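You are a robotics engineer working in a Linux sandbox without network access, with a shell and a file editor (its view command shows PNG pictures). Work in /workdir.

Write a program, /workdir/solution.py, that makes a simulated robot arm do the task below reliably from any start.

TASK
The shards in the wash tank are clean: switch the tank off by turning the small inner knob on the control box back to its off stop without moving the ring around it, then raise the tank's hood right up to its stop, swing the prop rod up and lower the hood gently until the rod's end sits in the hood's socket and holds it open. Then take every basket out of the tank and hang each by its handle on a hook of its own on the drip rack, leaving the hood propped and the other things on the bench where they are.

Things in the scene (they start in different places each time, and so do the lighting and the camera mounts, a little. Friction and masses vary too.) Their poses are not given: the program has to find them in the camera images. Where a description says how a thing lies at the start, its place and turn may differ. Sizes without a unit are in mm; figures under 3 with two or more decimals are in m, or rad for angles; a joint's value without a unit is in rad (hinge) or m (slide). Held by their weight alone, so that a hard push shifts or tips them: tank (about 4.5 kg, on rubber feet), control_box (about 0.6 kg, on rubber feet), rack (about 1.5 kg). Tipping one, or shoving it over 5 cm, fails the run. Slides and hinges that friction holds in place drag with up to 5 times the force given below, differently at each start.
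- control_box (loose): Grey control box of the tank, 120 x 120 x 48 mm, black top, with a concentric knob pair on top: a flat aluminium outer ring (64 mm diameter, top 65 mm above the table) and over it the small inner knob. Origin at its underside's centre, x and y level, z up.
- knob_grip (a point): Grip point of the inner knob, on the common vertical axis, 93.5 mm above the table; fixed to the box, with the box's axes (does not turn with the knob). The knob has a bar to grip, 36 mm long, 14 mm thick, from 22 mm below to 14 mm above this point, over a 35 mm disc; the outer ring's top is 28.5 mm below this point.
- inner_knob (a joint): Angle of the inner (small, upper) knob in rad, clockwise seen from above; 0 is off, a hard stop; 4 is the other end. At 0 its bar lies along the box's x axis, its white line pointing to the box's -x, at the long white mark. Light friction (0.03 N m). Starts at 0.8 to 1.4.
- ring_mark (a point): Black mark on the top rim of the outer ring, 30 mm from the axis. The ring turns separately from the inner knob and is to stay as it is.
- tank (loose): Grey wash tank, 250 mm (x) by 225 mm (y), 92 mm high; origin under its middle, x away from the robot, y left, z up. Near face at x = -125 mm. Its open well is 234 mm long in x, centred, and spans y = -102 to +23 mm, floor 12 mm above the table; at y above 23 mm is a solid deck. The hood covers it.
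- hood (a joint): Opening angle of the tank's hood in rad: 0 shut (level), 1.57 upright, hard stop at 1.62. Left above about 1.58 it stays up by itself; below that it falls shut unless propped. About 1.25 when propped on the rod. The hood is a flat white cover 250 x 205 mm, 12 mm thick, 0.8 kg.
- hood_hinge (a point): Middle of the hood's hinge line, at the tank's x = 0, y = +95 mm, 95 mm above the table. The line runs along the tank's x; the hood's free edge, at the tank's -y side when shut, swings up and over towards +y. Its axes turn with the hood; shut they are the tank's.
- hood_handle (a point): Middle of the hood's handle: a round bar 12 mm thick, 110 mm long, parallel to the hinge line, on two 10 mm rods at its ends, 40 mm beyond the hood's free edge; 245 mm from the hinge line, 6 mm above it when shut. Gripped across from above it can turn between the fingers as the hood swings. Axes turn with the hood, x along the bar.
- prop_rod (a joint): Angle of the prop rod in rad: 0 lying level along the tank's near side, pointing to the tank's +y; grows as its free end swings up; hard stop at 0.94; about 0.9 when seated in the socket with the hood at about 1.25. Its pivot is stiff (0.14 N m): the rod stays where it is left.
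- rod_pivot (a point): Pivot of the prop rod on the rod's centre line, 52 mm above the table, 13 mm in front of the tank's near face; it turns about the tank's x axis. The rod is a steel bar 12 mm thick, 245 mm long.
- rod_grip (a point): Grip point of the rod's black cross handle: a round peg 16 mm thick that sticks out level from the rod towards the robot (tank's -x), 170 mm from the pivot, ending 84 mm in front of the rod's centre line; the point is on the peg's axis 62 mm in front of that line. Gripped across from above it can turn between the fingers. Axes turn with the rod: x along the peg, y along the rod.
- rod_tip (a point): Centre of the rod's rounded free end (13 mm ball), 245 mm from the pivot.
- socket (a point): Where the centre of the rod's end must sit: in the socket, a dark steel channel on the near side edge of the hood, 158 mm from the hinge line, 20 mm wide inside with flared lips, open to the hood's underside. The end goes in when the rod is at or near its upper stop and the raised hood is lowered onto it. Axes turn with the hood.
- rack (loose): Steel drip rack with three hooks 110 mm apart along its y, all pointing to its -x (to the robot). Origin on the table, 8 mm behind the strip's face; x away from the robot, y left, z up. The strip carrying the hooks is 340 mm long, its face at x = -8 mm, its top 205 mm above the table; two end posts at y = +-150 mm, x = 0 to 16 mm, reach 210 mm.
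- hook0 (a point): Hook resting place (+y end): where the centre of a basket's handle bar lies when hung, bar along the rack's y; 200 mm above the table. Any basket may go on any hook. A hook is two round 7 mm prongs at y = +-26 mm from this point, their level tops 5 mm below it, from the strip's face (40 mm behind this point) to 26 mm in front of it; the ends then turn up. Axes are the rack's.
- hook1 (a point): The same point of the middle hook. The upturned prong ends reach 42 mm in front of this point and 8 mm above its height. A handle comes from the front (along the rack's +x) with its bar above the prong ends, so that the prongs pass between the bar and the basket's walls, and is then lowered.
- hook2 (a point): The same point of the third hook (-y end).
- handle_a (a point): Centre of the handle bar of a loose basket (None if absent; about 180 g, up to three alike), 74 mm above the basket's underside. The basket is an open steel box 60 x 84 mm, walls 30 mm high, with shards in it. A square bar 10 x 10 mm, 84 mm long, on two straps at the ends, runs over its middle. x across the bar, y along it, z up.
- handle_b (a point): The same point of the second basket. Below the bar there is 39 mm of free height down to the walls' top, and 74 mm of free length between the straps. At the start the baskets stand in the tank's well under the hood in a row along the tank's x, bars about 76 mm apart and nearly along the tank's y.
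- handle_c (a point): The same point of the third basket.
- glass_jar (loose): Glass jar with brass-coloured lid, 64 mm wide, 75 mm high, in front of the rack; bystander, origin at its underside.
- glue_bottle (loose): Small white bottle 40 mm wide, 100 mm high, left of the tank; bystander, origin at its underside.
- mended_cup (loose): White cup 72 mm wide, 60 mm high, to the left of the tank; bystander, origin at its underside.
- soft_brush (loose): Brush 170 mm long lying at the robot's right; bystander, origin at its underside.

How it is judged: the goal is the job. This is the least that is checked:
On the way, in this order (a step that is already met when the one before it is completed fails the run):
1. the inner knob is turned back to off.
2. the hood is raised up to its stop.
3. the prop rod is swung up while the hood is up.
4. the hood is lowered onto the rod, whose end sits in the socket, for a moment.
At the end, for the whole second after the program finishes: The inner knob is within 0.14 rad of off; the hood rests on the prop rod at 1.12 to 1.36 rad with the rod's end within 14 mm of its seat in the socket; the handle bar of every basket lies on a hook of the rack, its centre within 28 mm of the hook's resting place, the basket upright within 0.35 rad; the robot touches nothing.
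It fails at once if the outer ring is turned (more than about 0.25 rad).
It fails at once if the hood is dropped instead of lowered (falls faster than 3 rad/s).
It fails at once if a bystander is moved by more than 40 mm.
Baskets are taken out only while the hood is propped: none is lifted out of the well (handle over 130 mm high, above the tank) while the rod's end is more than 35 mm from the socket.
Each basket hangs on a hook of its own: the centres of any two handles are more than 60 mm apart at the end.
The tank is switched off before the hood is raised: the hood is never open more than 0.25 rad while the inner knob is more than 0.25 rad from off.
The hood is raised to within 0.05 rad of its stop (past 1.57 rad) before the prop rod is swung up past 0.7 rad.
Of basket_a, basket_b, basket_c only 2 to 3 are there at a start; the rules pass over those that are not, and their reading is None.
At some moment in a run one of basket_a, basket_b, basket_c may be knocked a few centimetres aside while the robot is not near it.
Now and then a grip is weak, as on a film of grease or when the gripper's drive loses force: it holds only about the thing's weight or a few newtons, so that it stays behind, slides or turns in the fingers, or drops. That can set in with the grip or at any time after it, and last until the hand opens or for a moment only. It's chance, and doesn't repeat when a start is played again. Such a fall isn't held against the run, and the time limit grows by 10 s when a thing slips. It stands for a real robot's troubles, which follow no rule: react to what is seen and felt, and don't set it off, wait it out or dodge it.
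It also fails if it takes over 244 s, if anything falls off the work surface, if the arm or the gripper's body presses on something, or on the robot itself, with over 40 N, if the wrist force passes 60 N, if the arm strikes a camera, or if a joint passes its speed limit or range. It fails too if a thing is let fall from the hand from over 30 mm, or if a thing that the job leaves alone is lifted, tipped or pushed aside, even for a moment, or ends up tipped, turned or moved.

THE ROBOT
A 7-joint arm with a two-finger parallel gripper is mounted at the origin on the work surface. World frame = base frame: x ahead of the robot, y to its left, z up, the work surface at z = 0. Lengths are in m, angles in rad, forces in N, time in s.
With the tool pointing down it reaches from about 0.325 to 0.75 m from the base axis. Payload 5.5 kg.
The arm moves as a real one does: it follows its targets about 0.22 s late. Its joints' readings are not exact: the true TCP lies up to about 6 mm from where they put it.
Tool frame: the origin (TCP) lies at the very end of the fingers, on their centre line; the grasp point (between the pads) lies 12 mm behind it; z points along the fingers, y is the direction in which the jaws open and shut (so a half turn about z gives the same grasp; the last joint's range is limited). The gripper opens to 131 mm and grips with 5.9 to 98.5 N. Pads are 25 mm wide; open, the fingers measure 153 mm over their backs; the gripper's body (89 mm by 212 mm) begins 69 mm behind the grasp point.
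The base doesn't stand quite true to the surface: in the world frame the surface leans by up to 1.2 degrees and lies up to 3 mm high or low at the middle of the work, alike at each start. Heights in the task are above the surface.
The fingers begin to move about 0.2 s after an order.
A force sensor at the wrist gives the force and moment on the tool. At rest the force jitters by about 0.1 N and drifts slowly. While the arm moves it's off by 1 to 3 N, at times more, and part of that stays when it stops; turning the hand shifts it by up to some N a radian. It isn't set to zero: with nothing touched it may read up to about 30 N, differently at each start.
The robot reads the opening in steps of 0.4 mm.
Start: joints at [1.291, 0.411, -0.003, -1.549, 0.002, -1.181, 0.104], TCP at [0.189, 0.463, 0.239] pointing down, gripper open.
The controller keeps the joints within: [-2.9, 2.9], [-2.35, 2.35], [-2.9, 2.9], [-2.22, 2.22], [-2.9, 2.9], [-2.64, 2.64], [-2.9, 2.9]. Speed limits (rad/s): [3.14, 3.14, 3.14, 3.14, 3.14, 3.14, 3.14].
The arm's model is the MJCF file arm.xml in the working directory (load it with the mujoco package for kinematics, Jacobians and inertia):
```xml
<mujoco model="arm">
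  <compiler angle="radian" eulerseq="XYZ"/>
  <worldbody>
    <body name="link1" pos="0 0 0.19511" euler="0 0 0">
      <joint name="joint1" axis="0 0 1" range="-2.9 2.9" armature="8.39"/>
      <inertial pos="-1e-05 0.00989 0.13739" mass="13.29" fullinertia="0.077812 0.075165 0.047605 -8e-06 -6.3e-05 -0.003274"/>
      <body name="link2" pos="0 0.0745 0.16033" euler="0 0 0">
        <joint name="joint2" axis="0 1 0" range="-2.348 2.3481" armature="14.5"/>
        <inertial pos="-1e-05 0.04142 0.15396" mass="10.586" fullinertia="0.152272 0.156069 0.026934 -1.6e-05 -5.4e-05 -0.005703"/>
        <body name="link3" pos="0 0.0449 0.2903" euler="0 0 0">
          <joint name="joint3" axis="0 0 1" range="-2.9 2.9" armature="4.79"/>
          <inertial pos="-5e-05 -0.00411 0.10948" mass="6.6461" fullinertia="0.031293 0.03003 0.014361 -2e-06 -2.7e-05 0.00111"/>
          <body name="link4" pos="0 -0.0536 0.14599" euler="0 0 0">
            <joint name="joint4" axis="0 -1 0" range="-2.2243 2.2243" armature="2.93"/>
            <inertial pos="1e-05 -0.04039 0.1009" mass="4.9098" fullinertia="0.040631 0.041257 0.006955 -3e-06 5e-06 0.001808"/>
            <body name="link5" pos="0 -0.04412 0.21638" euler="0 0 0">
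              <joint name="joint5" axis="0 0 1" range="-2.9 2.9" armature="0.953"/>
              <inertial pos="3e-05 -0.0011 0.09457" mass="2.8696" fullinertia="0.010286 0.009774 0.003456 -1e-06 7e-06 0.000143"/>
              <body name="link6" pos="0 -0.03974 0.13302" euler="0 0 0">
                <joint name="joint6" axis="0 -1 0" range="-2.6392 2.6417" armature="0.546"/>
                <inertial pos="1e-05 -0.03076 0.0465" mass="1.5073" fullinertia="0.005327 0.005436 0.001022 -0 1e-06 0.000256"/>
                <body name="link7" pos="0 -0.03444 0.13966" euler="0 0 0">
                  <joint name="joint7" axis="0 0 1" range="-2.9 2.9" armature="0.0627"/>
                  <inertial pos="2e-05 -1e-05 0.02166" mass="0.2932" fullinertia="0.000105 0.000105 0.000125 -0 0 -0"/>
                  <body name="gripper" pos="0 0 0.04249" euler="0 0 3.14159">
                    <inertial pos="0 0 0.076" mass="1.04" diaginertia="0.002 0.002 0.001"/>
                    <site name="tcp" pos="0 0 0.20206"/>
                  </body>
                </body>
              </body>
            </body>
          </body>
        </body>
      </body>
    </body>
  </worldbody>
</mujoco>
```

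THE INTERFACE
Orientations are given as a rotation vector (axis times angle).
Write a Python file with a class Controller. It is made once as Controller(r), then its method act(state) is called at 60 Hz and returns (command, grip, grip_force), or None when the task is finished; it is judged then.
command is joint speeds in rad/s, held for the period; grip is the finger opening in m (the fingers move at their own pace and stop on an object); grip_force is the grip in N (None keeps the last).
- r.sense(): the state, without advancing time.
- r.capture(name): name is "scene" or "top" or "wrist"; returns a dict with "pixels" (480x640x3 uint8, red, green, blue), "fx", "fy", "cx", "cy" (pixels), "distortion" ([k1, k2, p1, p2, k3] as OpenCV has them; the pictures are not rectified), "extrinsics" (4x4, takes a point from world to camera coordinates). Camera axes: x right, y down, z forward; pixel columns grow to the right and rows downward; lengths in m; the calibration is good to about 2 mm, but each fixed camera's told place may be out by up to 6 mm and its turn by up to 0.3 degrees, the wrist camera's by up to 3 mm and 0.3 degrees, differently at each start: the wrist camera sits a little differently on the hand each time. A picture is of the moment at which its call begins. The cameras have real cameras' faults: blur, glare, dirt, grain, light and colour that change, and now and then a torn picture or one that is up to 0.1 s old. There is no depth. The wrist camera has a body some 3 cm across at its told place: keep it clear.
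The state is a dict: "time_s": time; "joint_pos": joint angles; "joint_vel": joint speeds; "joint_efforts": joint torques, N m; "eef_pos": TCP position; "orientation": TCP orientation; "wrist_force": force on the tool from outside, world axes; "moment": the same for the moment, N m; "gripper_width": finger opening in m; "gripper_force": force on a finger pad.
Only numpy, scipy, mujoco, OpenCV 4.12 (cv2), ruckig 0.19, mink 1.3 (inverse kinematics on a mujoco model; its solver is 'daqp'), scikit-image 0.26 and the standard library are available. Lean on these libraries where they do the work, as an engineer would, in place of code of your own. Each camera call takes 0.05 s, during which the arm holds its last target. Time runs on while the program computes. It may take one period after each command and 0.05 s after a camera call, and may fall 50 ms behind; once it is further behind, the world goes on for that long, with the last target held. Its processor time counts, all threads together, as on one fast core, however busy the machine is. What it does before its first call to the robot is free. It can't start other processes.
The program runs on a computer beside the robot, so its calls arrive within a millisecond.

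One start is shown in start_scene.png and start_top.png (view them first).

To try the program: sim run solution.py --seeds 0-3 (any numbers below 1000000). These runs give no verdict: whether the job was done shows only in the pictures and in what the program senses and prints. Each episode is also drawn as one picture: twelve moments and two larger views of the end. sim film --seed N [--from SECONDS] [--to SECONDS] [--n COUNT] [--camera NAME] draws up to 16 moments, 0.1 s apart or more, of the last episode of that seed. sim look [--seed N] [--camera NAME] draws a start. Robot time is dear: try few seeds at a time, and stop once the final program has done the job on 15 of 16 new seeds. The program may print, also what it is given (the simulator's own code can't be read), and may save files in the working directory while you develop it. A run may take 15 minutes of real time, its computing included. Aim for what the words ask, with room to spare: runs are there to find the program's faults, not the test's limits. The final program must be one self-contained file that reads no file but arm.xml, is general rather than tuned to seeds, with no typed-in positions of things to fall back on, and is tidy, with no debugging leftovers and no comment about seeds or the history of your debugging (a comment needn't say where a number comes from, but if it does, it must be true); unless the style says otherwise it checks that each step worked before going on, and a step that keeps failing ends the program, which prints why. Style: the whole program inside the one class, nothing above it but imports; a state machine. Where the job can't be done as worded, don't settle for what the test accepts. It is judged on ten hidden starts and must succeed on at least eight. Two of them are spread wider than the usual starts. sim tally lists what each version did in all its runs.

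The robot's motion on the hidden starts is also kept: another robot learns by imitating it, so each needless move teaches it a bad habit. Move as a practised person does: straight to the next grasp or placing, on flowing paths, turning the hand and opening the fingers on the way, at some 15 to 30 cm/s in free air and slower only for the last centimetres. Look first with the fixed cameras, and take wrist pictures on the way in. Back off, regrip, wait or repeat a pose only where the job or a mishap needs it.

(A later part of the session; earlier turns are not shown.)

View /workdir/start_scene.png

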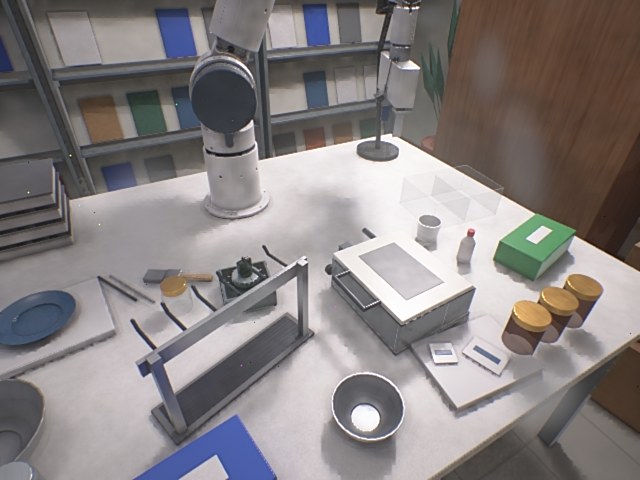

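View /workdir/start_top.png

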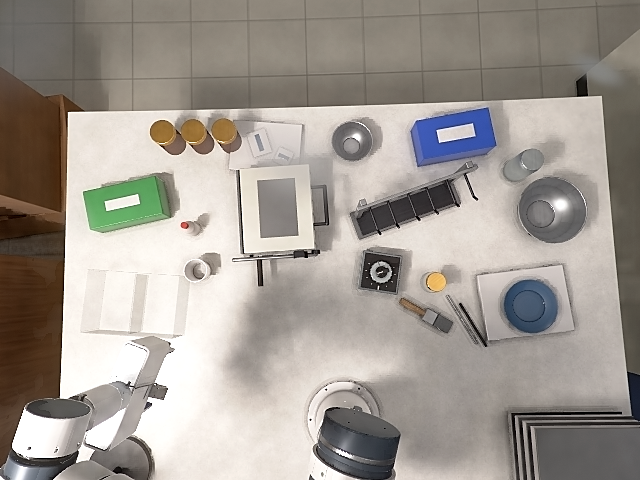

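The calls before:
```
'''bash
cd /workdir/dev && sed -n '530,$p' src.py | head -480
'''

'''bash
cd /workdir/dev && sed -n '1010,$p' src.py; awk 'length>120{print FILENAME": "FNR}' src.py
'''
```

```text
                score += across * np.float32(polarity) if polarity else np.abs(across)
        return scores / max(len(centre), 1), xs[pad:-pad], ys[pad:-pad]

    def glance(self, cameras, things=()):
        """Take new pictures and review them."""
        self.views = [view for view in map(self.shoot, cameras) if view]
        return self.review(things)

    def review(self, things):
        """Update from the latest pictures; returns the best share of edges found for each thing."""
        found = Counter()
        for view in self.views:
            found |= Counter(self.look(view, things))
        return found

    def angle_of(self, name, guess, low, high):
        """Angle of the hood or the rod in the latest pictures: near a guess, or else anywhere in a range."""
        self.assume(name, guess, 0.02)
        if self.review([name])[name] < 0.5:
            angles = np.arange(low, high, 0.02)
            scores = np.zeros(len(angles))
            for (i, angle), view in product(enumerate(angles), self.views):
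                self.assume(name, angle, 0)
                seen = self.measure(view, [name])
                if seen:
                    scores[i] += np.sum(self.nearest_peak(seen.strength, np.zeros(len(seen.ids)), 1.2)[1] - 0.45)
            self.assume(name, angles[np.argmax(scores)], 0.015)
            self.review([name])
        return self.x[self.joints(name)[0]]

    def hood_angle(self, guess):
        return -self.angle_of("hood", -guess, -1.64, 0.01)

    def rod_angle(self, guess):
        return self.angle_of("rod", guess, 0, 0.97)

    def propped(self):
        """Whether new pictures show the hood resting on the rod, with the rod's end in the socket."""
        self.glance(self.FIXED, ["tank", "hand"])
        hood, rod = self.hood_angle(self.HOOD_PROPPED), self.rod_angle(self.ROD_UP)
        print("propped %.3f %.3f" % (hood, rod))  # DEBUG
        return abs(hood - self.HOOD_PROPPED) < 0.04 and abs(rod - self.ROD_UP) < 0.05

    def streak(self, view, angles, radii, height):
        """How much brighter than its flanks a radial line on the control box is, at each angle from off."""
        self.pose_model(self.x, view.state)
        box = self.placement("box")
        line = np.array([(-r, y, height) for y in (-0.0045, 0, 0.0045) for r in np.linspace(*radii, 6)])
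        points = np.einsum("aij,nj->ani", Rotation.from_euler("z", angles[:, None]).as_matrix(), line)
        shades = self.sample(view, view.grey, points @ box[:3, :3].T + box[:3, 3])
        left, middle, right = shades.reshape(-1, 3, 6).mean(2).T
        return middle - (left + right) / 2

    def read_knob(self, views, angles):
        """Set the knob's angle from its white line; returns how clear that line and the off mark are."""
        line = sum(self.streak(view, angles, (0.005, 0.015), 0.1075) for view in views)
        mark = sum(self.streak(view, np.zeros(1), (0.039, 0.047), 0.048)[0] for view in views)
        self.assume("knob", angles[np.argmax(line)], 0.05)
        return line.max() + mark

    def basket_map(self, frame, area, height, yaws, cell):
        """Score (yaw, x, y) for a basket standing in an area, from the pictures that show each place.

        The edges tell little along the bar; the red stripe of the shard in the basket's middle does.
        """
        total, weight = 0, 0.2
        for view in self.views:
            scores, xs, ys = self.search(view, self.BASKETS[-1:], frame, area, height, yaws, cell, frame == "tank")
            wide = (np.pad(v, 8, "reflect", reflect_type="odd") for v in (xs, ys))
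            colour = self.sample(view, view.pixels, self.plane(frame, *wide, height - 0.047))
            red = colour @ (1, -0.5, -0.5) / (gaussian_filter(colour.mean(2), 0.008 / cell) + 30)
            stripe = (gaussian_filter(red, 0.004 / cell) - gaussian_filter(red, 0.014 / cell))[8:-8, 8:-8]
            bars = np.array([self.plane(frame, xs[::4], ys[::4] + end, height + 0.008) for end in (-0.03, 0, 0.03)])
            clear = self.in_sight(self.placement(view.camera)[:3, 3], bars.reshape(-1, 3)).reshape(bars.shape[:3])
            share = cv2.resize(gaussian_filter(clear.mean(0), 1), (len(ys), len(xs))) ** 2
            total, weight = total + share * (scores + 0.3 * np.tanh(stripe / 0.07)), weight + share
        return total / weight, xs, ys

    def well_map(self):
        return self.basket_map("tank", ((-0.09, 0.09), (-0.064, -0.014)), 0.086, self.WELL_YAWS, 0.002)

    def find_in_well(self, names):
        """Give names to the baskets seen in the well; returns the names used.

        Those by the rod or the hood come first: the hand leans to grip them, so they need the near hooks.
        """
        scores, xs, ys = self.well_map()
        places, least = [], max(0.29, 0.62 * scores.max())
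        while len(places) < len(names) and scores.max() > least:
            k, i, j = np.unravel_index(scores.argmax(), scores.shape)
            print("(%.2f %.3f %.3f %.2f)" % (scores.max(), xs[i], ys[j], self.WELL_YAWS[k]), end=" ")  # DEBUG
            places.append((xs[i], ys[j], 0.086, self.WELL_YAWS[k]))
            scores[:, np.abs(xs - xs[i]) < 0.055] = 0
        print("next %.2f" % scores.max())  # DEBUG
        for name, place in zip(names, sorted(places, key=lambda place: (place[0] > -0.045, -place[1]))):
            self.assume(name, self.standing("tank", *place), (0.002, 0.002, 0, 0.03, 0, 0))
        self.review(names)
        return names[:len(places)]

    def find_on_bench(self, name, near):
        """Whether both fixed cameras show a basket standing on the bench near a point; if so it gets the name."""
        for middle in (0, np.pi / 2):
            yaws = middle + np.linspace(-np.pi / 4, np.pi / 4, 16, endpoint=False)
            scores, xs, ys = self.basket_map("bench", np.add.outer(near, (-0.15, 0.15)), 0.075, yaws, 0.003)
            for _ in range(8):
                k, i, j = np.unravel_index(scores.argmax(), scores.shape)
                scores[:, max(i - 6, 0):i + 7, max(j - 6, 0):j + 7] = 0
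                before = self.x.copy(), self.cov.copy()
                self.assume(name, self.standing("bench", xs[i], ys[j], 0.075, yaws[k]),
                            (0.003, 0.003, 0.002, 0.05, 0.02, 0.02))
                if min(self.look(view, [name]).get(name, 0) for view in self.views) > 0.6:
                    return True
                self.x, self.cov = before
        return False

    def knocked(self, name):
        """Whether a new picture of a fixed camera shows a basket in the well clearly off its place."""
        if not self.views or self.views[0].camera not in self.FIXED:
            return False
        scores, xs, ys = self.well_map()
        self.pose_model(self.x, self.state)
        x, y = (np.linalg.inv(self.placement("tank")) @ self.placement(name))[:2, 3]
        nearby = scores[:, np.abs(xs - x) < 0.045].max(initial=0)
        there = scores[:, np.abs(xs - x) < 0.005][:, :, np.abs(ys - y) < 0.007].max(initial=0)
        return nearby > 0.4 and nearby > there + 0.15

    def hangs(self, hook, name):
        """Whether one of up to three new pictures shows a basket hanging square on a hook."""
        for _ in range(3):
            self.assume(name, self.standing("rack", *self.HOOKS[hook], 0), (0.005, 0.003, 0.0005, 0.02, 0.03, 0.005))
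            share = self.glance(["scene"], [name])[name]
            print("hangs", hook, round(share, 2))  # DEBUG
            if share > 0.4:
                return True
        return False

    # ------------------------------------------------------------------ planning

    def anchor(self, frame, loaded=False):
        """Express poses in a thing's frame from now on: those of the hand, or of the basket in it."""
        self.frame, self.loaded = frame, loaded
        self.steady, self.easing = self.x.copy(), self.x.copy()

    def frames(self, joint_pos):
        """The anchor's frame in the world, and the TCP in the frame that poses place."""
        self.pose_model(self.steady, dict(self.state, joint_pos=joint_pos))
        if self.loaded:
            return self.placement(self.frame), np.linalg.inv(self.placement("held")) @ self.placement("hand")
        return self.placement(self.frame), self.transform(np.diag([1, -1, -1]), (0, 0, -0.012))

    def pose_at(self, joint_pos):
        base, tool = self.frames(joint_pos)
        local = np.linalg.inv(base) @ self.placement("hand") @ np.linalg.inv(tool)
        return np.r_[local[:3, 3], Rotation.from_matrix(local[:3, :3]).as_euler("ZXY")]

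    def tcp_at(self, poses):
        """World transforms of the TCP for some poses."""
        base, tool = self.frames(self.target)
        local = np.tile(np.eye(4), (len(poses), 1, 1))
        local[:, :3, :3], local[:, :3, 3] = Rotation.from_euler("ZXY", poses[:, 3:]).as_matrix(), poses[:, :3]
        return base @ local @ tool

    def ik_step(self, joints, tcp):
        self.arm.update(joints)
        self.tcp_task.set_target(mink.SE3.from_matrix(tcp))
        return mink.solve_ik(self.arm, [self.tcp_task, self.elbow_task], 1.0, "daqp", 1e-5, limits=self.arm_limits)

    @staticmethod
    def bearing(tcp):
        return np.arctan2(tcp[1, 3], tcp[0, 3])

    def twist(self, tcp):
        """About the angle that the last joint has at a TCP transform."""
        return (self.bearing(tcp) - np.arctan2(tcp[1, 0], tcp[0, 0]) + np.pi) % (2 * np.pi) - np.pi

    def reachable(self, tcp):
        """Whether the arm reaches a TCP transform with room left in its elbow and wrist."""
        joints = np.array([self.bearing(tcp), 0.6, 0, -1.3, 0, -1.2, np.clip(self.twist(tcp), -2.8, 2.8)])
        for _ in range(12):
            step = self.ik_step(joints, tcp)
            joints = joints + step / max(1, 2 * np.abs(step).max())
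            if np.abs(step).max() < 0.01:
                error = np.linalg.norm(self.tcp_task.compute_error(self.arm)[:3])
                return error < 0.01 and -2.15 < joints[3] < -0.3 and joints[5] < -0.15 and abs(joints[6]) < 2.75
        return False

    def clearance(self, poses, opening, joint=None, angles=()):
        """Gaps to the things at each pose, in two rows: of the hand's body, and of its fingers and load.

        A joint may be given with its angle at each pose.
        """
        tcps = self.tcp_at(poses)
        ghost = np.c_[tcps[:, :3, 3], Rotation.from_matrix(tcps[:, :3, :3]).as_euler("ZYX")]
        qpos = self.data.qpos
        qpos[self.joints("load")] = self.x[self.joints("held")]
        qpos[[self.index["ghost/left.y"], self.index["ghost/right.y"]]] = opening / 2, -opening / 2
        of_body = self.model.geom_bodyid == self.model.body("ghost").id
        ids, gaps = self.joints("ghost"), np.full((2, len(poses)), self.ROOM)
        for i, values in enumerate(ghost):
            qpos[ids] = values
            if joint:
                qpos[self.index[joint]] = angles[i]
            mujoco.mj_kinematics(self.model, self.data)
            mujoco.mj_collision(self.model, self.data)
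            contact = self.data.contact
            np.minimum.at(gaps[:, i], 1 - of_body[contact.geom].any(1), contact.dist)
        return gaps

    @staticmethod
    def cheapest(options, penalty):
        """The option with the least cost plus penalty, from (cost, option) pairs; None if none will do."""
        best, least = None, np.inf
        for cost, option in sorted(options, key=lambda pair: pair[0]):
            if cost >= least:
                break
            total = cost + penalty(option, least - cost)
            if total < least:
                best, least = option, total
        return best

    def choose_stroke(self, stroke, options, opening, joint=None, angles=()):
        """The poses stroke(*option) for the cheapest of (cost, option) pairs that is clear and in reach.

        The joint that the stroke moves passes through the angles.
        """
        def penalty(option, allowed):
            poses = stroke(*option)
            way_in = poses[0] + np.outer((0.02, 0.04), self.backwards(poses[0]))
            trials, values = np.vstack([way_in, poses[::4]]), np.r_[angles[:1], angles[:1], angles[::4]]
            # Most options fail at the grasp itself, so that is tried first.
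            for some in (slice(2, 3), slice(None)):
                body, fingers = self.clearance(trials[some], opening, joint, values[some])
                gaps = np.array([body.min(), min(*fingers[:3], fingers[-1])])
                cost = 200 * np.maximum((0.012, 0.009) - gaps, 0).sum()
                if cost >= allowed or gaps.min() < -0.002:
                    return np.inf
            return cost if all(map(self.reachable, self.tcp_at(trials[[-1, 2, 1, len(trials) // 2]]))) else np.inf

        best = self.cheapest(options, penalty)
        return None if best is None else stroke(*best)

    @staticmethod
    def backwards(pose):
        """Unit change of pose that draws the hand back along its fingers."""
        return np.r_[Rotation.from_euler("ZXY", pose[3:]).as_matrix()[:, 2], 0, 0, 0]

    @staticmethod
    def lengths(path):
        """Distance along a path; a turn counts as the way of a point some 0.2 m from its axis."""
        steps = np.diff(path, axis=0) * (1, 1, 1, 0.17, 0.25, 0.25)
        return np.r_[0, np.cumsum(np.linalg.norm(steps, axis=1) + 1e-9)]

    @staticmethod
    def curve(points, count):
        """Quadratic spline from the first point to the last that rounds the corners between."""
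        knots = np.r_[0, 0, np.linspace(0, 1, len(points) - 1), 1, 1]
        return BSpline(knots, np.array(points), 2)(np.linspace(0, 1, count))

    def timing(self, path, speed=0.28, creep=0.05, zone=0.0, accel=0.7):
        """Time and distance at the points of a path: slower in bends, easing to creep over the last zone."""
        along = self.lengths(path)
        steps = np.diff(along)
        heading = np.diff(path[:, :3], axis=0) / steps[:, None]
        bend = np.r_[0, np.linalg.norm(np.diff(heading, axis=0), axis=1) / steps[1:], 0]
        limit = np.clip(1.0 / (bend + 1e-6), 0.1 ** 2, None)
        limit = np.minimum(limit, np.minimum(speed, creep + 3 * np.maximum(along[-1] - along - zone, 0)) ** 2)
        limit[[0, -1]] = 0
        ramp = 2 * accel * along
        limit = np.minimum(ramp + np.minimum.accumulate(limit - ramp),
                           np.minimum.accumulate((limit + ramp)[::-1])[::-1] - ramp)
        speeds = np.sqrt(np.maximum(limit, 0))
        return np.r_[0, np.cumsum(2 * steps / (speeds[1:] + speeds[:-1] + 1e-9))], along

    def route(self, exits, arriving, opening, landing=()):
        """Quickest clear curve that starts along one of the exits and ends through the poses arriving.

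        An exit is a list of shifts from the present pose; with room all round, none is needed.
        The curve goes on through the poses landing, where it is meant to touch.
        """
        # Turn the hand the way round that keeps the last joint in its range.
        ends = np.array([self.pose_at(self.target), arriving[-1]])
        turn = np.diff([self.bearing(tcp) - self.twist(tcp) for tcp in self.tcp_at(ends)])[0]
        ends[0, 3] += 2 * np.pi * np.round((ends[1, 3] - ends[0, 3] - turn) / (2 * np.pi))
        end_gaps = self.clearance(ends, opening)
        if end_gaps[:, 0].min() >= self.ROOM:
            exits = [*exits, [0.1 * (ends[1] - ends[0]) * (1, 1, 0, 1, 1, 1)]]

        def options():
            for shifts, early, late in product(exits, (0, 0.04, 0.1), (0, 0.04, 0.1, 0.22)):
                leaving = [ends[0] + shift for shift in (0, *shifts)]
                first, last = leaving[-1] + early * self.UP, arriving[0] + late * self.UP
                way = last[:2] - first[:2]
                side = np.r_[way[1], -way[0], 0, 0, 0, 0] / (np.linalg.norm(way) + 0.01)
                for aside in (0, 0.05, -0.05, 0.1, -0.1, 0.17, -0.17):
                    via = [(first + last) / 2 + aside * side] if aside else []
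                    yield [*leaving[:-1], first, *via, last, *arriving[1:]]

        def penalty(points, allowed):
            path = self.curve(points, 100)
            along = self.lengths(path)
            path = path[np.searchsorted(along, np.arange(0.005, along[-1], 0.015))]
            # The gaps that the ends allow should widen away from them; a basket first passes walls and prongs.
            away = np.maximum(np.linalg.norm(path[:, None, :3] - ends[:, :3], axis=2) - 0.08 * self.loaded, 0)
            wanted = np.min(np.minimum(0.8 * end_gaps, 0.008)[:, None] + 0.12 * away, axis=2).clip(max=self.ROOM)
            stretch = np.linalg.norm(self.tcp_at(path) @ (0, 0, -0.384, 1) - (0, 0, 0.355, 1), axis=1)
            beyond = max(stretch.max() - 0.775, 0.375 - stretch.min(), 0)
            gaps = self.clearance(path, opening)
            return 200 * beyond + np.sum(np.maximum(wanted - gaps, 0) * np.where(gaps < 0.003, 400, 100))

        priced = [(self.timing(self.curve(points, 40))[0][-1], points) for points in options()]
        return self.curve([*self.cheapest(priced, penalty), *landing], 200)

    # ------------------------------------------------------------------ moving

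    def drive(self, joints):
        """Joint speeds that bring the arm's target towards some joint readings."""
        step = joints - self.target
        step /= max(1, np.abs(step).max() / (2.5 * self.PERIOD))
        self.target = self.target + step
        return step / self.PERIOD

    def felt(self):
        """Force on the tool since the last tare, in the anchor's axes."""
        return (self.force - self.tare) @ self.placement(self.frame)[:3, :3]

    def wait(self, seconds):
        end = self.robot.sense()["time_s"] + seconds
        while self.state["time_s"] < end:
            yield np.zeros(7)

    def follow(self, path, event=None, watch=(), sight=0.3, adjust=None, **pace):
        """Move along a path, bending it to sightings of the things watched over the last distance sight.

        event(distance left) is asked at each step; its first true answer ends the move and is
        returned. After "stop" or "bump" the target, which leads the arm, is taken back to it.
        adjust(pose) may alter each pose.
        """
        times, along = self.timing(path, **pace)
        self.state = self.robot.sense()
        clock, before, next_look, cameras = 0, self.state["time_s"] - self.PERIOD, 0.3, cycle(self.eyes)
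        while clock < times[-1]:
            elapsed = min(self.state["time_s"] - before, 0.075)
            clock, before = clock + elapsed, self.state["time_s"]
            left = along[-1] - np.interp(clock, times, along)
            answer = event and event(left)
            if answer:
                arm = self.state["joint_pos"]
                while answer in ("stop", "bump") and np.abs(arm - self.target).max() > 1e-6:
                    yield self.drive(arm)
                return answer
            if watch:
                self.easing += (self.x - self.easing) * min(10 * elapsed, 1)
                self.steady += (self.easing - self.steady) * min(10 * elapsed, 1)
            # A picture holds the target still, so the target first runs ahead by half of that time.
            looking = bool(watch) and clock > next_look and 0.015 < left < sight
            pose = np.array([np.interp(clock + 0.025 * looking, times, column) for column in path.T])
            tcp = self.tcp_at(np.array([adjust(pose) if adjust else pose]))[0]
            yield self.drive(self.target + self.ik_step(self.target + self.steady[:7], tcp))
            self.views = []
            if looking:
                self.found = self.glance([next(cameras)], watch)
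                next_look = clock + 0.3
        return None

    def reach(self, goal, depth, opening, watch, moved=None, slide=False):
        """Go to a grasp, the last depth along the fingers, which open on the way.

        Returns None, or "bump" after backing off from a touch, or "moved" if moved() said so.
        With slide the fingers may leave the bar that they are on along it.
        """
        here = self.pose_at(self.target)
        out, back = self.backwards(here), self.backwards(goal)
        change = goal - here
        change[3] = (change[3] + np.pi) % (2 * np.pi) - np.pi
        if self.lengths(np.outer((0, 1), change))[-1] < 0.04:
            path = np.linspace(here, here + change, 20)
        else:
            exits = [(0.01 * out, 0.045 * out)]
            exits += [np.outer((0.3, 1), (-0.13, 0, 0.01, 0, 0, 0))] if slide else []
            path = self.route(exits, [goal + (depth + 0.035) * back, goal + 0.4 * depth * back, goal], opening)
        self.tare = self.force
        length = self.lengths(path)[-1]

        def event(left):
            if length - left > 0.06 or left < 0.1:
                self.opening = opening
            return "bump" if np.linalg.norm(self.felt()) > 10 else moved and moved() and "moved"

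        trouble = yield from self.follow(path, event, watch, zone=0.5 * depth)
        if trouble == "bump":
            yield from self.retrace(path, 0.04)
        return trouble

    def retrace(self, path, distance):
        """Go back some distance along the path just followed."""
        here = self.pose_at(self.target)
        back = path[max(np.argmin(np.linalg.norm(path[:, :3] - here[:3], axis=1)), 2)::-1]
        back = back[:max(np.searchsorted(self.lengths(back), distance), 3)]
        yield from self.follow(back - back[0] + here, creep=0.2)
        yield from self.wait(0.2)

    def back_off(self, distance=0.04):
        here = self.pose_at(self.target)
        yield from self.follow(np.linspace(here, here + distance * self.backwards(here), 20), creep=0.2)
        yield from self.wait(0.2)

    def grip(self, width, force, watch):
        """Close the fingers. True if they stop on something of about that width."""
        self.opening, self.squeeze = 0.0, force
        start = self.state["time_s"]
        yield from self.wait(0.15)
        self.glance(["scene"], watch)
        self.tare = self.force
        while self.state["gripper_force"] < 0.6 * force and self.state["time_s"] - start < 1.0:
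            yield np.zeros(7)
        yield from self.wait(0.05)
        return -0.004 < self.state["gripper_width"] - width < 0.009

    def release(self, opening, cameras=()):
        """Open the fingers, and take pictures while they start to move."""
        self.opening = opening
        start = self.state["time_s"]
        yield np.zeros(7)
        self.glance(cameras)
        while self.state["gripper_width"] < opening - 0.012 and self.state["time_s"] - start < 1.0:
            yield np.zeros(7)

    def push_to_stop(self, path, resistance, firm, rigid, loads=(-2, 2), **pace):
        """Move what is gripped until resistance() grows by firm in the last zone of the path.

        The thing cannot move in the direction rigid(pose): the hand shifts along its fingers to keep
        the load that way within loads.
        Returns "stop"; "lost" if the fingers close or are forced open; "bump"; or None at the path's end.
        """
        width, drag, give = self.state["gripper_width"], 0, 0

        def event(left):
            nonlocal drag
            if left > pace["zone"]:
                drag += 0.12 * (resistance() - drag)
            if not 0.007 < self.state["gripper_width"] < width + 0.004:
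                return "lost"
            if left < pace["zone"] and resistance() > drag + firm:
                return "stop"
            return np.linalg.norm(self.felt()) > 35 and "bump"

        def adjust(pose):
            nonlocal give
            load, back = self.felt() @ rigid(pose), self.backwards(pose)
            give += 0.001 * self.PERIOD * (load - np.clip(load, *loads)) * (rigid(pose) @ back[:3])
            give = np.clip(give, -0.006, 0.01)
            return pose + give * back

        return (yield from self.follow(path, event, adjust=adjust, **pace))

    def swing(self, stroke, part, firm, speed, zone):
        """Carry the gripped bar of a hinged part along its arc, or until it meets a stop."""
        ahead = stroke[-1, :3] - stroke[-2, :3]
        ahead /= np.linalg.norm(ahead)

        def spoke(pose):
            vector = (pose[:3] - self.model.body(part).pos) * (0, 1, 1)
            return vector / np.linalg.norm(vector)

        return (yield from self.push_to_stop(stroke, lambda: -self.felt() @ ahead, firm, spoke,
                                             speed=speed, creep=0.018, zone=zone, accel=0.35))

    # ------------------------------------------------------------------ states

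    def survey(self):
        """Find the tank, the control box and the rack with the fixed cameras."""
        wrist, scene, top = map(self.shoot, ("wrist", "scene", "top"))
        self.eyes = ["scene", "wrist"] if wrist else ["scene"]
        if not (top and scene):
            yield from self.wait(0.3)
            return self.failed("a fixed camera shows nothing", "survey")
        for things, turn in ((["tank", "hood", "rod"], 60), (["box"], 45), (["rack"], 60)):
            yaws = np.radians(np.arange(-turn, turn + 1, 3))
            scores, xs, ys = self.search(top, things, "bench", ((0.3, 0.8), (-0.55, 0.55)), 0, yaws, 0.004)
            k, i, j = np.unravel_index(scores.argmax(), scores.shape)
```

```text
            self.assume(things[0], (xs[i], ys[j], yaws[k]), (0.005, 0.005, 0.03))
        self.assume("knob", -1.1, 0.2)
        tops = [top, self.shoot("top") or top]
        found = Counter()
        for view in filter(None, (top, scene, wrist, tops[1], self.shoot("scene"))):
            found |= Counter(self.look(view, ["hood", "rack", "tank", "rod", "box", "hand"]))
        if min(found["hood"], found["rack"], found["box"]) < 0.45:
            return self.failed("the tank, the control box or the rack is not found", "survey")

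        # The box is square: its white marks tell which way it faces.
        yaw, on = self.index["box.rz"], np.arange(-1.7, -0.5, 0.02)
        facings = self.x[yaw] + np.pi / 2 * np.array([0, -1, 1, 2])
        clarity = []
        for facing in facings:
            self.x[yaw] = facing
            clarity.append(self.read_knob(tops, on))
        self.x[yaw] = facings[np.argmax(clarity)]
        self.read_knob(tops, on)
        return "switch off"

    def switch_off(self):
        """Turn the inner knob back to its stop, pressing down so that the light box stays put."""
        self.anchor("box")
        start = self.x[self.index["knob.rz"]]

        def turn(flip, lead, high, roll, pitch, aside):
            angles = np.linspace(start + lead, 0.2 + lead / 2, 41)
            return np.c_[aside * np.cos(angles), aside * np.sin(angles), np.full(41, 0.095 + high),
                         angles + flip, np.tile((roll, pitch), (41, 1))]

        # Rolled pads meet the bar at its edges, so they take only its top. Jaws that lead the bar
        # turn it as they close.
        holds = [(0, 0), (0.006, 0), *product([0.012], np.arange(-3, 4) / 10), (0.015, -0.38), (0.015, 0.38)]
        leads = (0, 0.25) if start < -0.5 else (0,)
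        options = [(0.3 * flip + 2 * lead + 25 * high + 4 * abs(roll) + 3 * abs(pitch) + 40 * abs(aside),
                    (flip, lead, high, roll, pitch, aside))
                   for flip, lead, (high, roll), pitch, aside
                   in product((0, np.pi), leads, holds, np.arange(-0.4, 0.21, 0.1), (0, -0.008))]
        stroke = self.choose_stroke(turn, options, 0.044, "knob.rz", np.linspace(start, 0, 41))
        if stroke is None:
            return self.failed("there is no room to turn the knob", "give up")
        print(stroke[0])  # DEBUG
        if (yield from self.reach(stroke[0], 0.04, 0.044, ["box", "hand", "rack"])):
            return self.failed("touched something on the way to the knob", "switch off")
        if not (yield from self.grip(0.016, 12, ["box", "hand", "rack"])):
            yield from self.release(0.044)
            return self.failed("missed the knob", "switch off")
        yield from self.follow(np.linspace(stroke[0], stroke[0] - 0.006 * self.UP, 10),
                               lambda left: self.felt()[2] > 4, speed=0.01)
        stroke[:, 2] = self.pose_at(self.target)[2]

        def torque():
            """Moment against the turn, moved from the sensor to the knob's axis."""
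            lever = Rotation.from_rotvec(self.state["orientation"]).apply((0, 0, 0.205))
            return np.cross(lever, self.state["wrist_force"] - self.tare)[2] - self.state["moment"][2]

        first, past = torque(), stroke[-1, 3] % np.pi
        end = yield from self.push_to_stop(stroke, lambda: torque() - first, 0.12, lambda pose: self.UP[:3],
                                           loads=(7, 18), creep=0.03, zone=0.17 * (past - 0.03),
                                           speed=0.18 / (1 + 2 * np.hypot(*stroke[0, 4:])))
        # A bar that lags the pads holds them apart.
        lag = max(self.state["gripper_width"] - 0.0145 - 0.012 * abs(stroke[0, 4]), 0) / 0.025
        yield from self.release(0.036, ["scene", "scene"])
        # The box may have given way, so the hand's turn is taken from where the box is seen now.
        before = self.x[self.joints("box")]  # DEBUG
        self.assume("box", self.x[self.joints("box")], (0.004, 0.004, 0.08))
        self.assume("knob", 0, 0.02)
        seen = self.review(["box"])["box"]
        self.anchor("box")
        angle = (self.pose_at(self.state["joint_pos"])[3] + np.pi / 2) % np.pi - np.pi / 2 - lag
        print("knob", end, round(angle, 3), round(lag, 2), round(seen, 2), self.x[self.joints("box")] - before)  # DEBUG
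        self.assume("knob", min(angle, 0), 0.02)
        if angle < -0.06 or (end != "stop" and seen < 0.5):
            return self.failed("the knob is not at its stop", "switch off")
        return "raise hood"

    def handle_stroke(self, end, options):
        """Poses that carry the hood's handle to the angle end.

        An option is the grip's place along the bar, its depth, and the first yaw, roll and pitch;
        the hand straightens as the hood rises.
        """
        angles = np.linspace(-self.x[self.index["hood.rx"]], end, 41)
        blend = np.clip((angles[:, None] - angles[0]) / 1.2, 0, 1)
        bar = Rotation.from_euler("x", -angles[:, None]).apply((0, -0.245, 0.006)) + self.model.body("hood").pos
        highest = bar[np.argmax(angles)]
        last = next((pitch for pitch in (-0.1, -0.25)
                     if self.reachable(self.tcp_at(np.r_[highest, 0, 0, pitch][None])[0])), -0.45)

        def arc(along, depth, *first):
            turns = (1 - blend) * first + blend * (0, 0, last)
            return np.c_[bar + (along, 0, 0) + Rotation.from_euler("ZXY", turns).apply((0, 0, -depth)), turns]

        priced = [(5 * abs(along) + 30 * (0.008 - depth) + 2 * abs(yaw) + abs(roll) + abs(pitch - last),
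                   (along, depth, yaw, roll, pitch)) for along, depth, yaw, roll, pitch in options]
        return self.choose_stroke(arc, priced, 0.036, "hood.rx", -angles)

    def raise_hood(self):
        """Lift the hood by its handle right up to its stop."""
        self.anchor("tank")
        stroke = self.handle_stroke(self.HOOD_STOP + 0.045, product(
            (0, -0.03, 0.03), (0.008, 0.001), (0, -0.25, 0.25), (0, -0.2, -0.35, -0.5), (0.4, 0.15, -0.1, -0.25, -0.45)))
        if stroke is None:
            return self.failed("there is no room to grip the hood's handle", "give up")
        print(stroke[0])  # DEBUG
        if (yield from self.reach(stroke[0], 0.03, 0.036, ["hood", "tank", "hand", "rack"])):
            return self.failed("touched something on the way to the handle", "raise hood")
        end = "lost"
        if (yield from self.grip(0.012, 10, ["hood", "tank", "hand"])):
            end = yield from self.swing(stroke, "hood", 3, 0.2, 0.012)
        yield from self.release(0.036, self.FIXED)
        if end in ("lost", "bump"):
            yield from self.back_off()
            self.glance(self.FIXED)
        angle = self.hood_angle(self.HOOD_STOP)
        print("hood", end, round(angle, 3))  # DEBUG
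        return "raise rod" if angle > 1.59 else self.failed("the hood is not at its stop", "raise hood")

    def raise_rod(self):
        """Swing the prop rod up until its end is in line with the socket."""
        self.anchor("tank")
        start = self.x[self.index["rod.rx"]]
        if start > self.ROD_UP - 0.03:
            return "prop hood"
        # The stiff rod lags the hand a little. If it has fallen short, it is pushed on to its stop.
        angles = np.linspace(start, self.ROD_UP + (0.02 if start < 0.7 else 0.09), 41)
        peg = Rotation.from_euler("x", angles[:, None]).apply((-0.064, 0.17, 0)) + self.model.body("rod").pos

        def arc(roll, pitch):
            poses = np.c_[peg, np.tile((0, roll, pitch), (len(peg), 1))]
            return poses - 0.009 * self.backwards(poses[0])

        options = [(abs(roll) + abs(pitch), (roll, pitch))
                   for roll, pitch in product((0, 0.15, 0.3, 0.45), (0.1, 0, -0.1, -0.2, -0.3))]
        stroke = self.choose_stroke(arc, options, 0.046, "rod.rx", angles)
        if stroke is None:
            return self.failed("there is no room to grip the rod", "give up")
        if (yield from self.reach(stroke[0], 0.03, 0.046, ["rod", "hood", "tank", "hand"], slide=True)):
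            return self.failed("touched something on the way to the rod", "raise rod")
        self.glance(["scene"])
        if self.hood_angle(self.HOOD_STOP) < 1.58:
            return self.failed("the hood did not stay up", "raise hood")
        if (yield from self.grip(0.016, 12, ["rod", "tank", "hand"])):
            yield from self.swing(stroke, "rod", 4, 0.17, 0.17 * (angles[-1] - 0.9))
        yield from self.release(0.042, self.FIXED)
        angle = self.rod_angle(self.ROD_UP)
        print("rod", round(angle, 3))  # DEBUG
        return "prop hood" if angle > self.ROD_UP - 0.03 else self.failed("the rod is not up", "raise rod")

    def prop_hood(self):
        """Lower the hood until the rod's end sits in its socket."""
        self.anchor("tank")
        stroke = self.handle_stroke(self.HOOD_PROPPED - 0.05, product([0], [0.008], [0], [0], (-0.1, -0.25, -0.45)))
        if stroke is None:
            return self.failed("the hood's handle is out of reach", "give up")
        if (yield from self.reach(stroke[0], 0.025, 0.04, ["hood", "tank", "hand"])):
            return self.failed("touched something on the way to the handle", "prop hood")
        end = "lost"
        if (yield from self.grip(0.012, 10, ["hood", "tank", "hand"])):
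            end = yield from self.swing(stroke, "hood", 4, 0.09, 0.017)
        print("prop", end)  # DEBUG
        if end in (None, "bump") and not self.propped():
            return self.failed("the rod does not take the hood", "raise hood")
        yield from self.release(0.04)
        if end == "lost":
            yield from self.back_off()
        return "find"

    def find(self):
        """Make sure that the hood is propped, and choose the next basket: a fallen one, or one in the well."""
        yield np.zeros(7)
        if not self.propped():
            upright = -self.x[self.index["hood.rx"]] > 1.58
            return self.failed("the hood does not rest on the rod", "raise rod" if upright else "raise hood")
        names = [name for name in self.BASKETS if name not in self.hung.values()]
        for name in names:
            self.park(name)
        self.in_well = self.find_in_well(names)
        known = len(self.hung) + len(self.in_well)
        if self.fall is not None and known < self.count:
            self.basket = names[-1]
            if self.find_on_bench(self.basket, self.fall):
                return "pick"
            return self.failed("a basket that fell is not seen standing upright", "step aside")
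        self.count = max(known, 2)
        if not self.in_well:
            return "check"
        self.basket = self.in_well[0]
        return "pick"

    def step_aside(self):
        """Swing the arm out of the top camera's view of what is under it."""
        self.anchor("bench")
        here = self.pose_at(self.target)
        bearing = np.arctan2(here[1], here[0])
        turn = -0.55 if bearing > -0.75 else 1.0
        goal = np.array([0.45 * np.cos(bearing + turn), 0.45 * np.sin(bearing + turn), 0.33, here[3] + turn, 0, 0])
        exits = [np.outer((0.01, 0.045), self.backwards(here))]
        yield from self.follow(self.route(exits, [goal, goal], self.opening), creep=0.2)
        yield from self.wait(0.3)
        return "find"

    def pick(self):
        """Grip the handle of the chosen basket."""
        name = self.basket
        self.anchor(name)

        def lift(yaw, pitch):
            """A leaning hand grips a little to its own side, so that its fingers centre between the prongs."""
            poses = np.linspace((0, 0, 0, yaw, 0, pitch), (0, 0, 0.1, yaw, 0, pitch), 21)
            back = self.backwards(poses[0])
            return poses - 0.003 * back + (0, 0.01 * back[1], 0, 0, 0, 0)

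        options = [(abs(pitch) + 0.6 * (yaw > 0), (yaw, pitch))
                   for yaw, pitch in product((-np.pi / 2, np.pi / 2), np.arange(-16, 17) * 0.05)]
        stroke = self.choose_stroke(lift, options, 0.036)
        if stroke is None:
            return self.failed("there is no room to grip the basket", "find")
        print(stroke[0])  # DEBUG
        watch = ["tank", name, "hand"]
        trouble = yield from self.reach(stroke[0], 0.03, 0.036, watch, lambda: name in self.in_well and self.knocked(name))
        if trouble:
            return self.failed("the basket was moved" if trouble == "moved" else "touched something", "find")
        if not (yield from self.grip(0.01, 30, watch)):
            yield from self.release(0.036)
            yield from self.back_off()
            return self.failed("missed the basket's handle", "find")

        self.pose_model(self.x, self.state)
        neutral = self.placement("hand") @ self.transform(self.IN_HAND, (0, 0, -0.012))
        local = np.linalg.inv(neutral) @ self.placement(name)
        self.assume("held", (0, *local[1:3, 3], 0, 0, np.arctan2(-local[1, 2], local[2, 2])),
                    (0, 0.003, 0.001, 0, 0, 0.01))
        self.park(name)
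        self.fall = None
        return "hang"

    def hang(self):
        """Carry the basket to a free hook, bring it in over the prongs' ends and lower it."""
        self.anchor("rack", loaded=True)

        def way_in(hook, yaw):
            shifts = (-0.14, 0.023), (-0.11, 0.023), (-0.05, 0.023), (-0.01, 0.023), (0, 0.015), (0, -0.005)
            return np.array([np.r_[np.add(self.HOOKS[hook], (x, 0, z)), yaw, 0, 0] for x, z in shifts])

        def penalty(option, allowed):
            poses = way_in(*option)[[2, -1]]
            gap = self.clearance(poses, 0.036)[0].min()
            return 200 * max(0.012 - gap, 0) if all(map(self.reachable, self.tcp_at(poses))) else np.inf

        yaw = self.pose_at(self.target)[3]
        options = [(0.1 * hook + 1 - np.cos(goal - yaw), (hook, goal))
                   for hook, goal in product(range(len(self.HOOKS)), (0, np.pi)) if hook not in self.hung]
        choice = self.cheapest(options, penalty)
        if choice is None:
            return self.failed("no free hook is in reach", "give up")
        exits = [np.outer(heights, self.UP) for heights in ((0.06, 0.14), (0.05, 0.125))]
        poses = way_in(*choice)
        path = self.route(exits, poses[:3], 0.01, poses[3:])
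        held, usual = self.joints("held"), np.zeros(3)

        def event(left):
            # The basket may creep in the fingers; if it is not where it was expected it may have slid or turned.
            self.cov[held, held] += np.square((0, 0.0001, 0.0002, 0, 0, 0.003))
            if self.views and self.views[0].camera == "scene":
                print("%.2f/%.2f" % (left, self.found["held"]), end=" ")  # DEBUG
                if 0 < self.found["held"] < 0.4:
                    self.assume("held", self.x[held], (0, 0.003, 0.005, 0, 0, 0.12))
            if left > 0.008:
                usual[:] += 0.05 * (self.felt() - usual)
            if self.state["gripper_width"] < 0.005:
                return "lost"
            if left < 0.02 and self.felt()[2] - usual[2] > (2.5 if left < 0.008 else 5):
                return "stop"
            return np.linalg.norm(self.felt()) > 12 and "bump"

        end = yield from self.follow(path, event, ["rack", "hand", "held"], 0.45, creep=0.015, zone=0.008)
        print("hang", choice, end, self.pose_at(self.state["joint_pos"]), self.x[self.joints("held")])  # DEBUG
        if end == "bump":
            yield from self.retrace(path, 0.09)
            self.assume("held", self.x[held], (0, 0.005, 0.005, 0, 0, 0.12))
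            return self.failed("the basket touched something", "hang")
        near_hook = np.linalg.norm(self.pose_at(self.state["joint_pos"])[:3] - path[-1, :3]) < 0.09
        place = self.placement("held")[:2, 3]
        self.park("held")
        self.anchor("rack")
        yield from self.release(0.036)
        if near_hook and (self.hangs(choice[0], self.basket) or end == "stop"):
            self.hung[choice[0]] = self.basket
            return "find"
        self.fall = place
        return self.failed("the basket slipped from the fingers", "find")

    def check(self):
        """Draw the hand back, and look whether every basket still hangs."""
        self.anchor("rack")
        yield from self.back_off(0.06)
        self.glance(["scene"], ["rack"])
        for hook, name in self.hung.items():
            if not self.hangs(hook, name):
                self.fall = self.standing("rack", *self.HOOKS[hook], 0)[:2]
                del self.hung[hook]
                return self.failed("a basket is not on its hook", "find")
        if len(self.hung) < self.count:
            return self.failed("too few baskets were found in the well", "find")
        return "done"
src.py: 1111
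src.py: 1230
```

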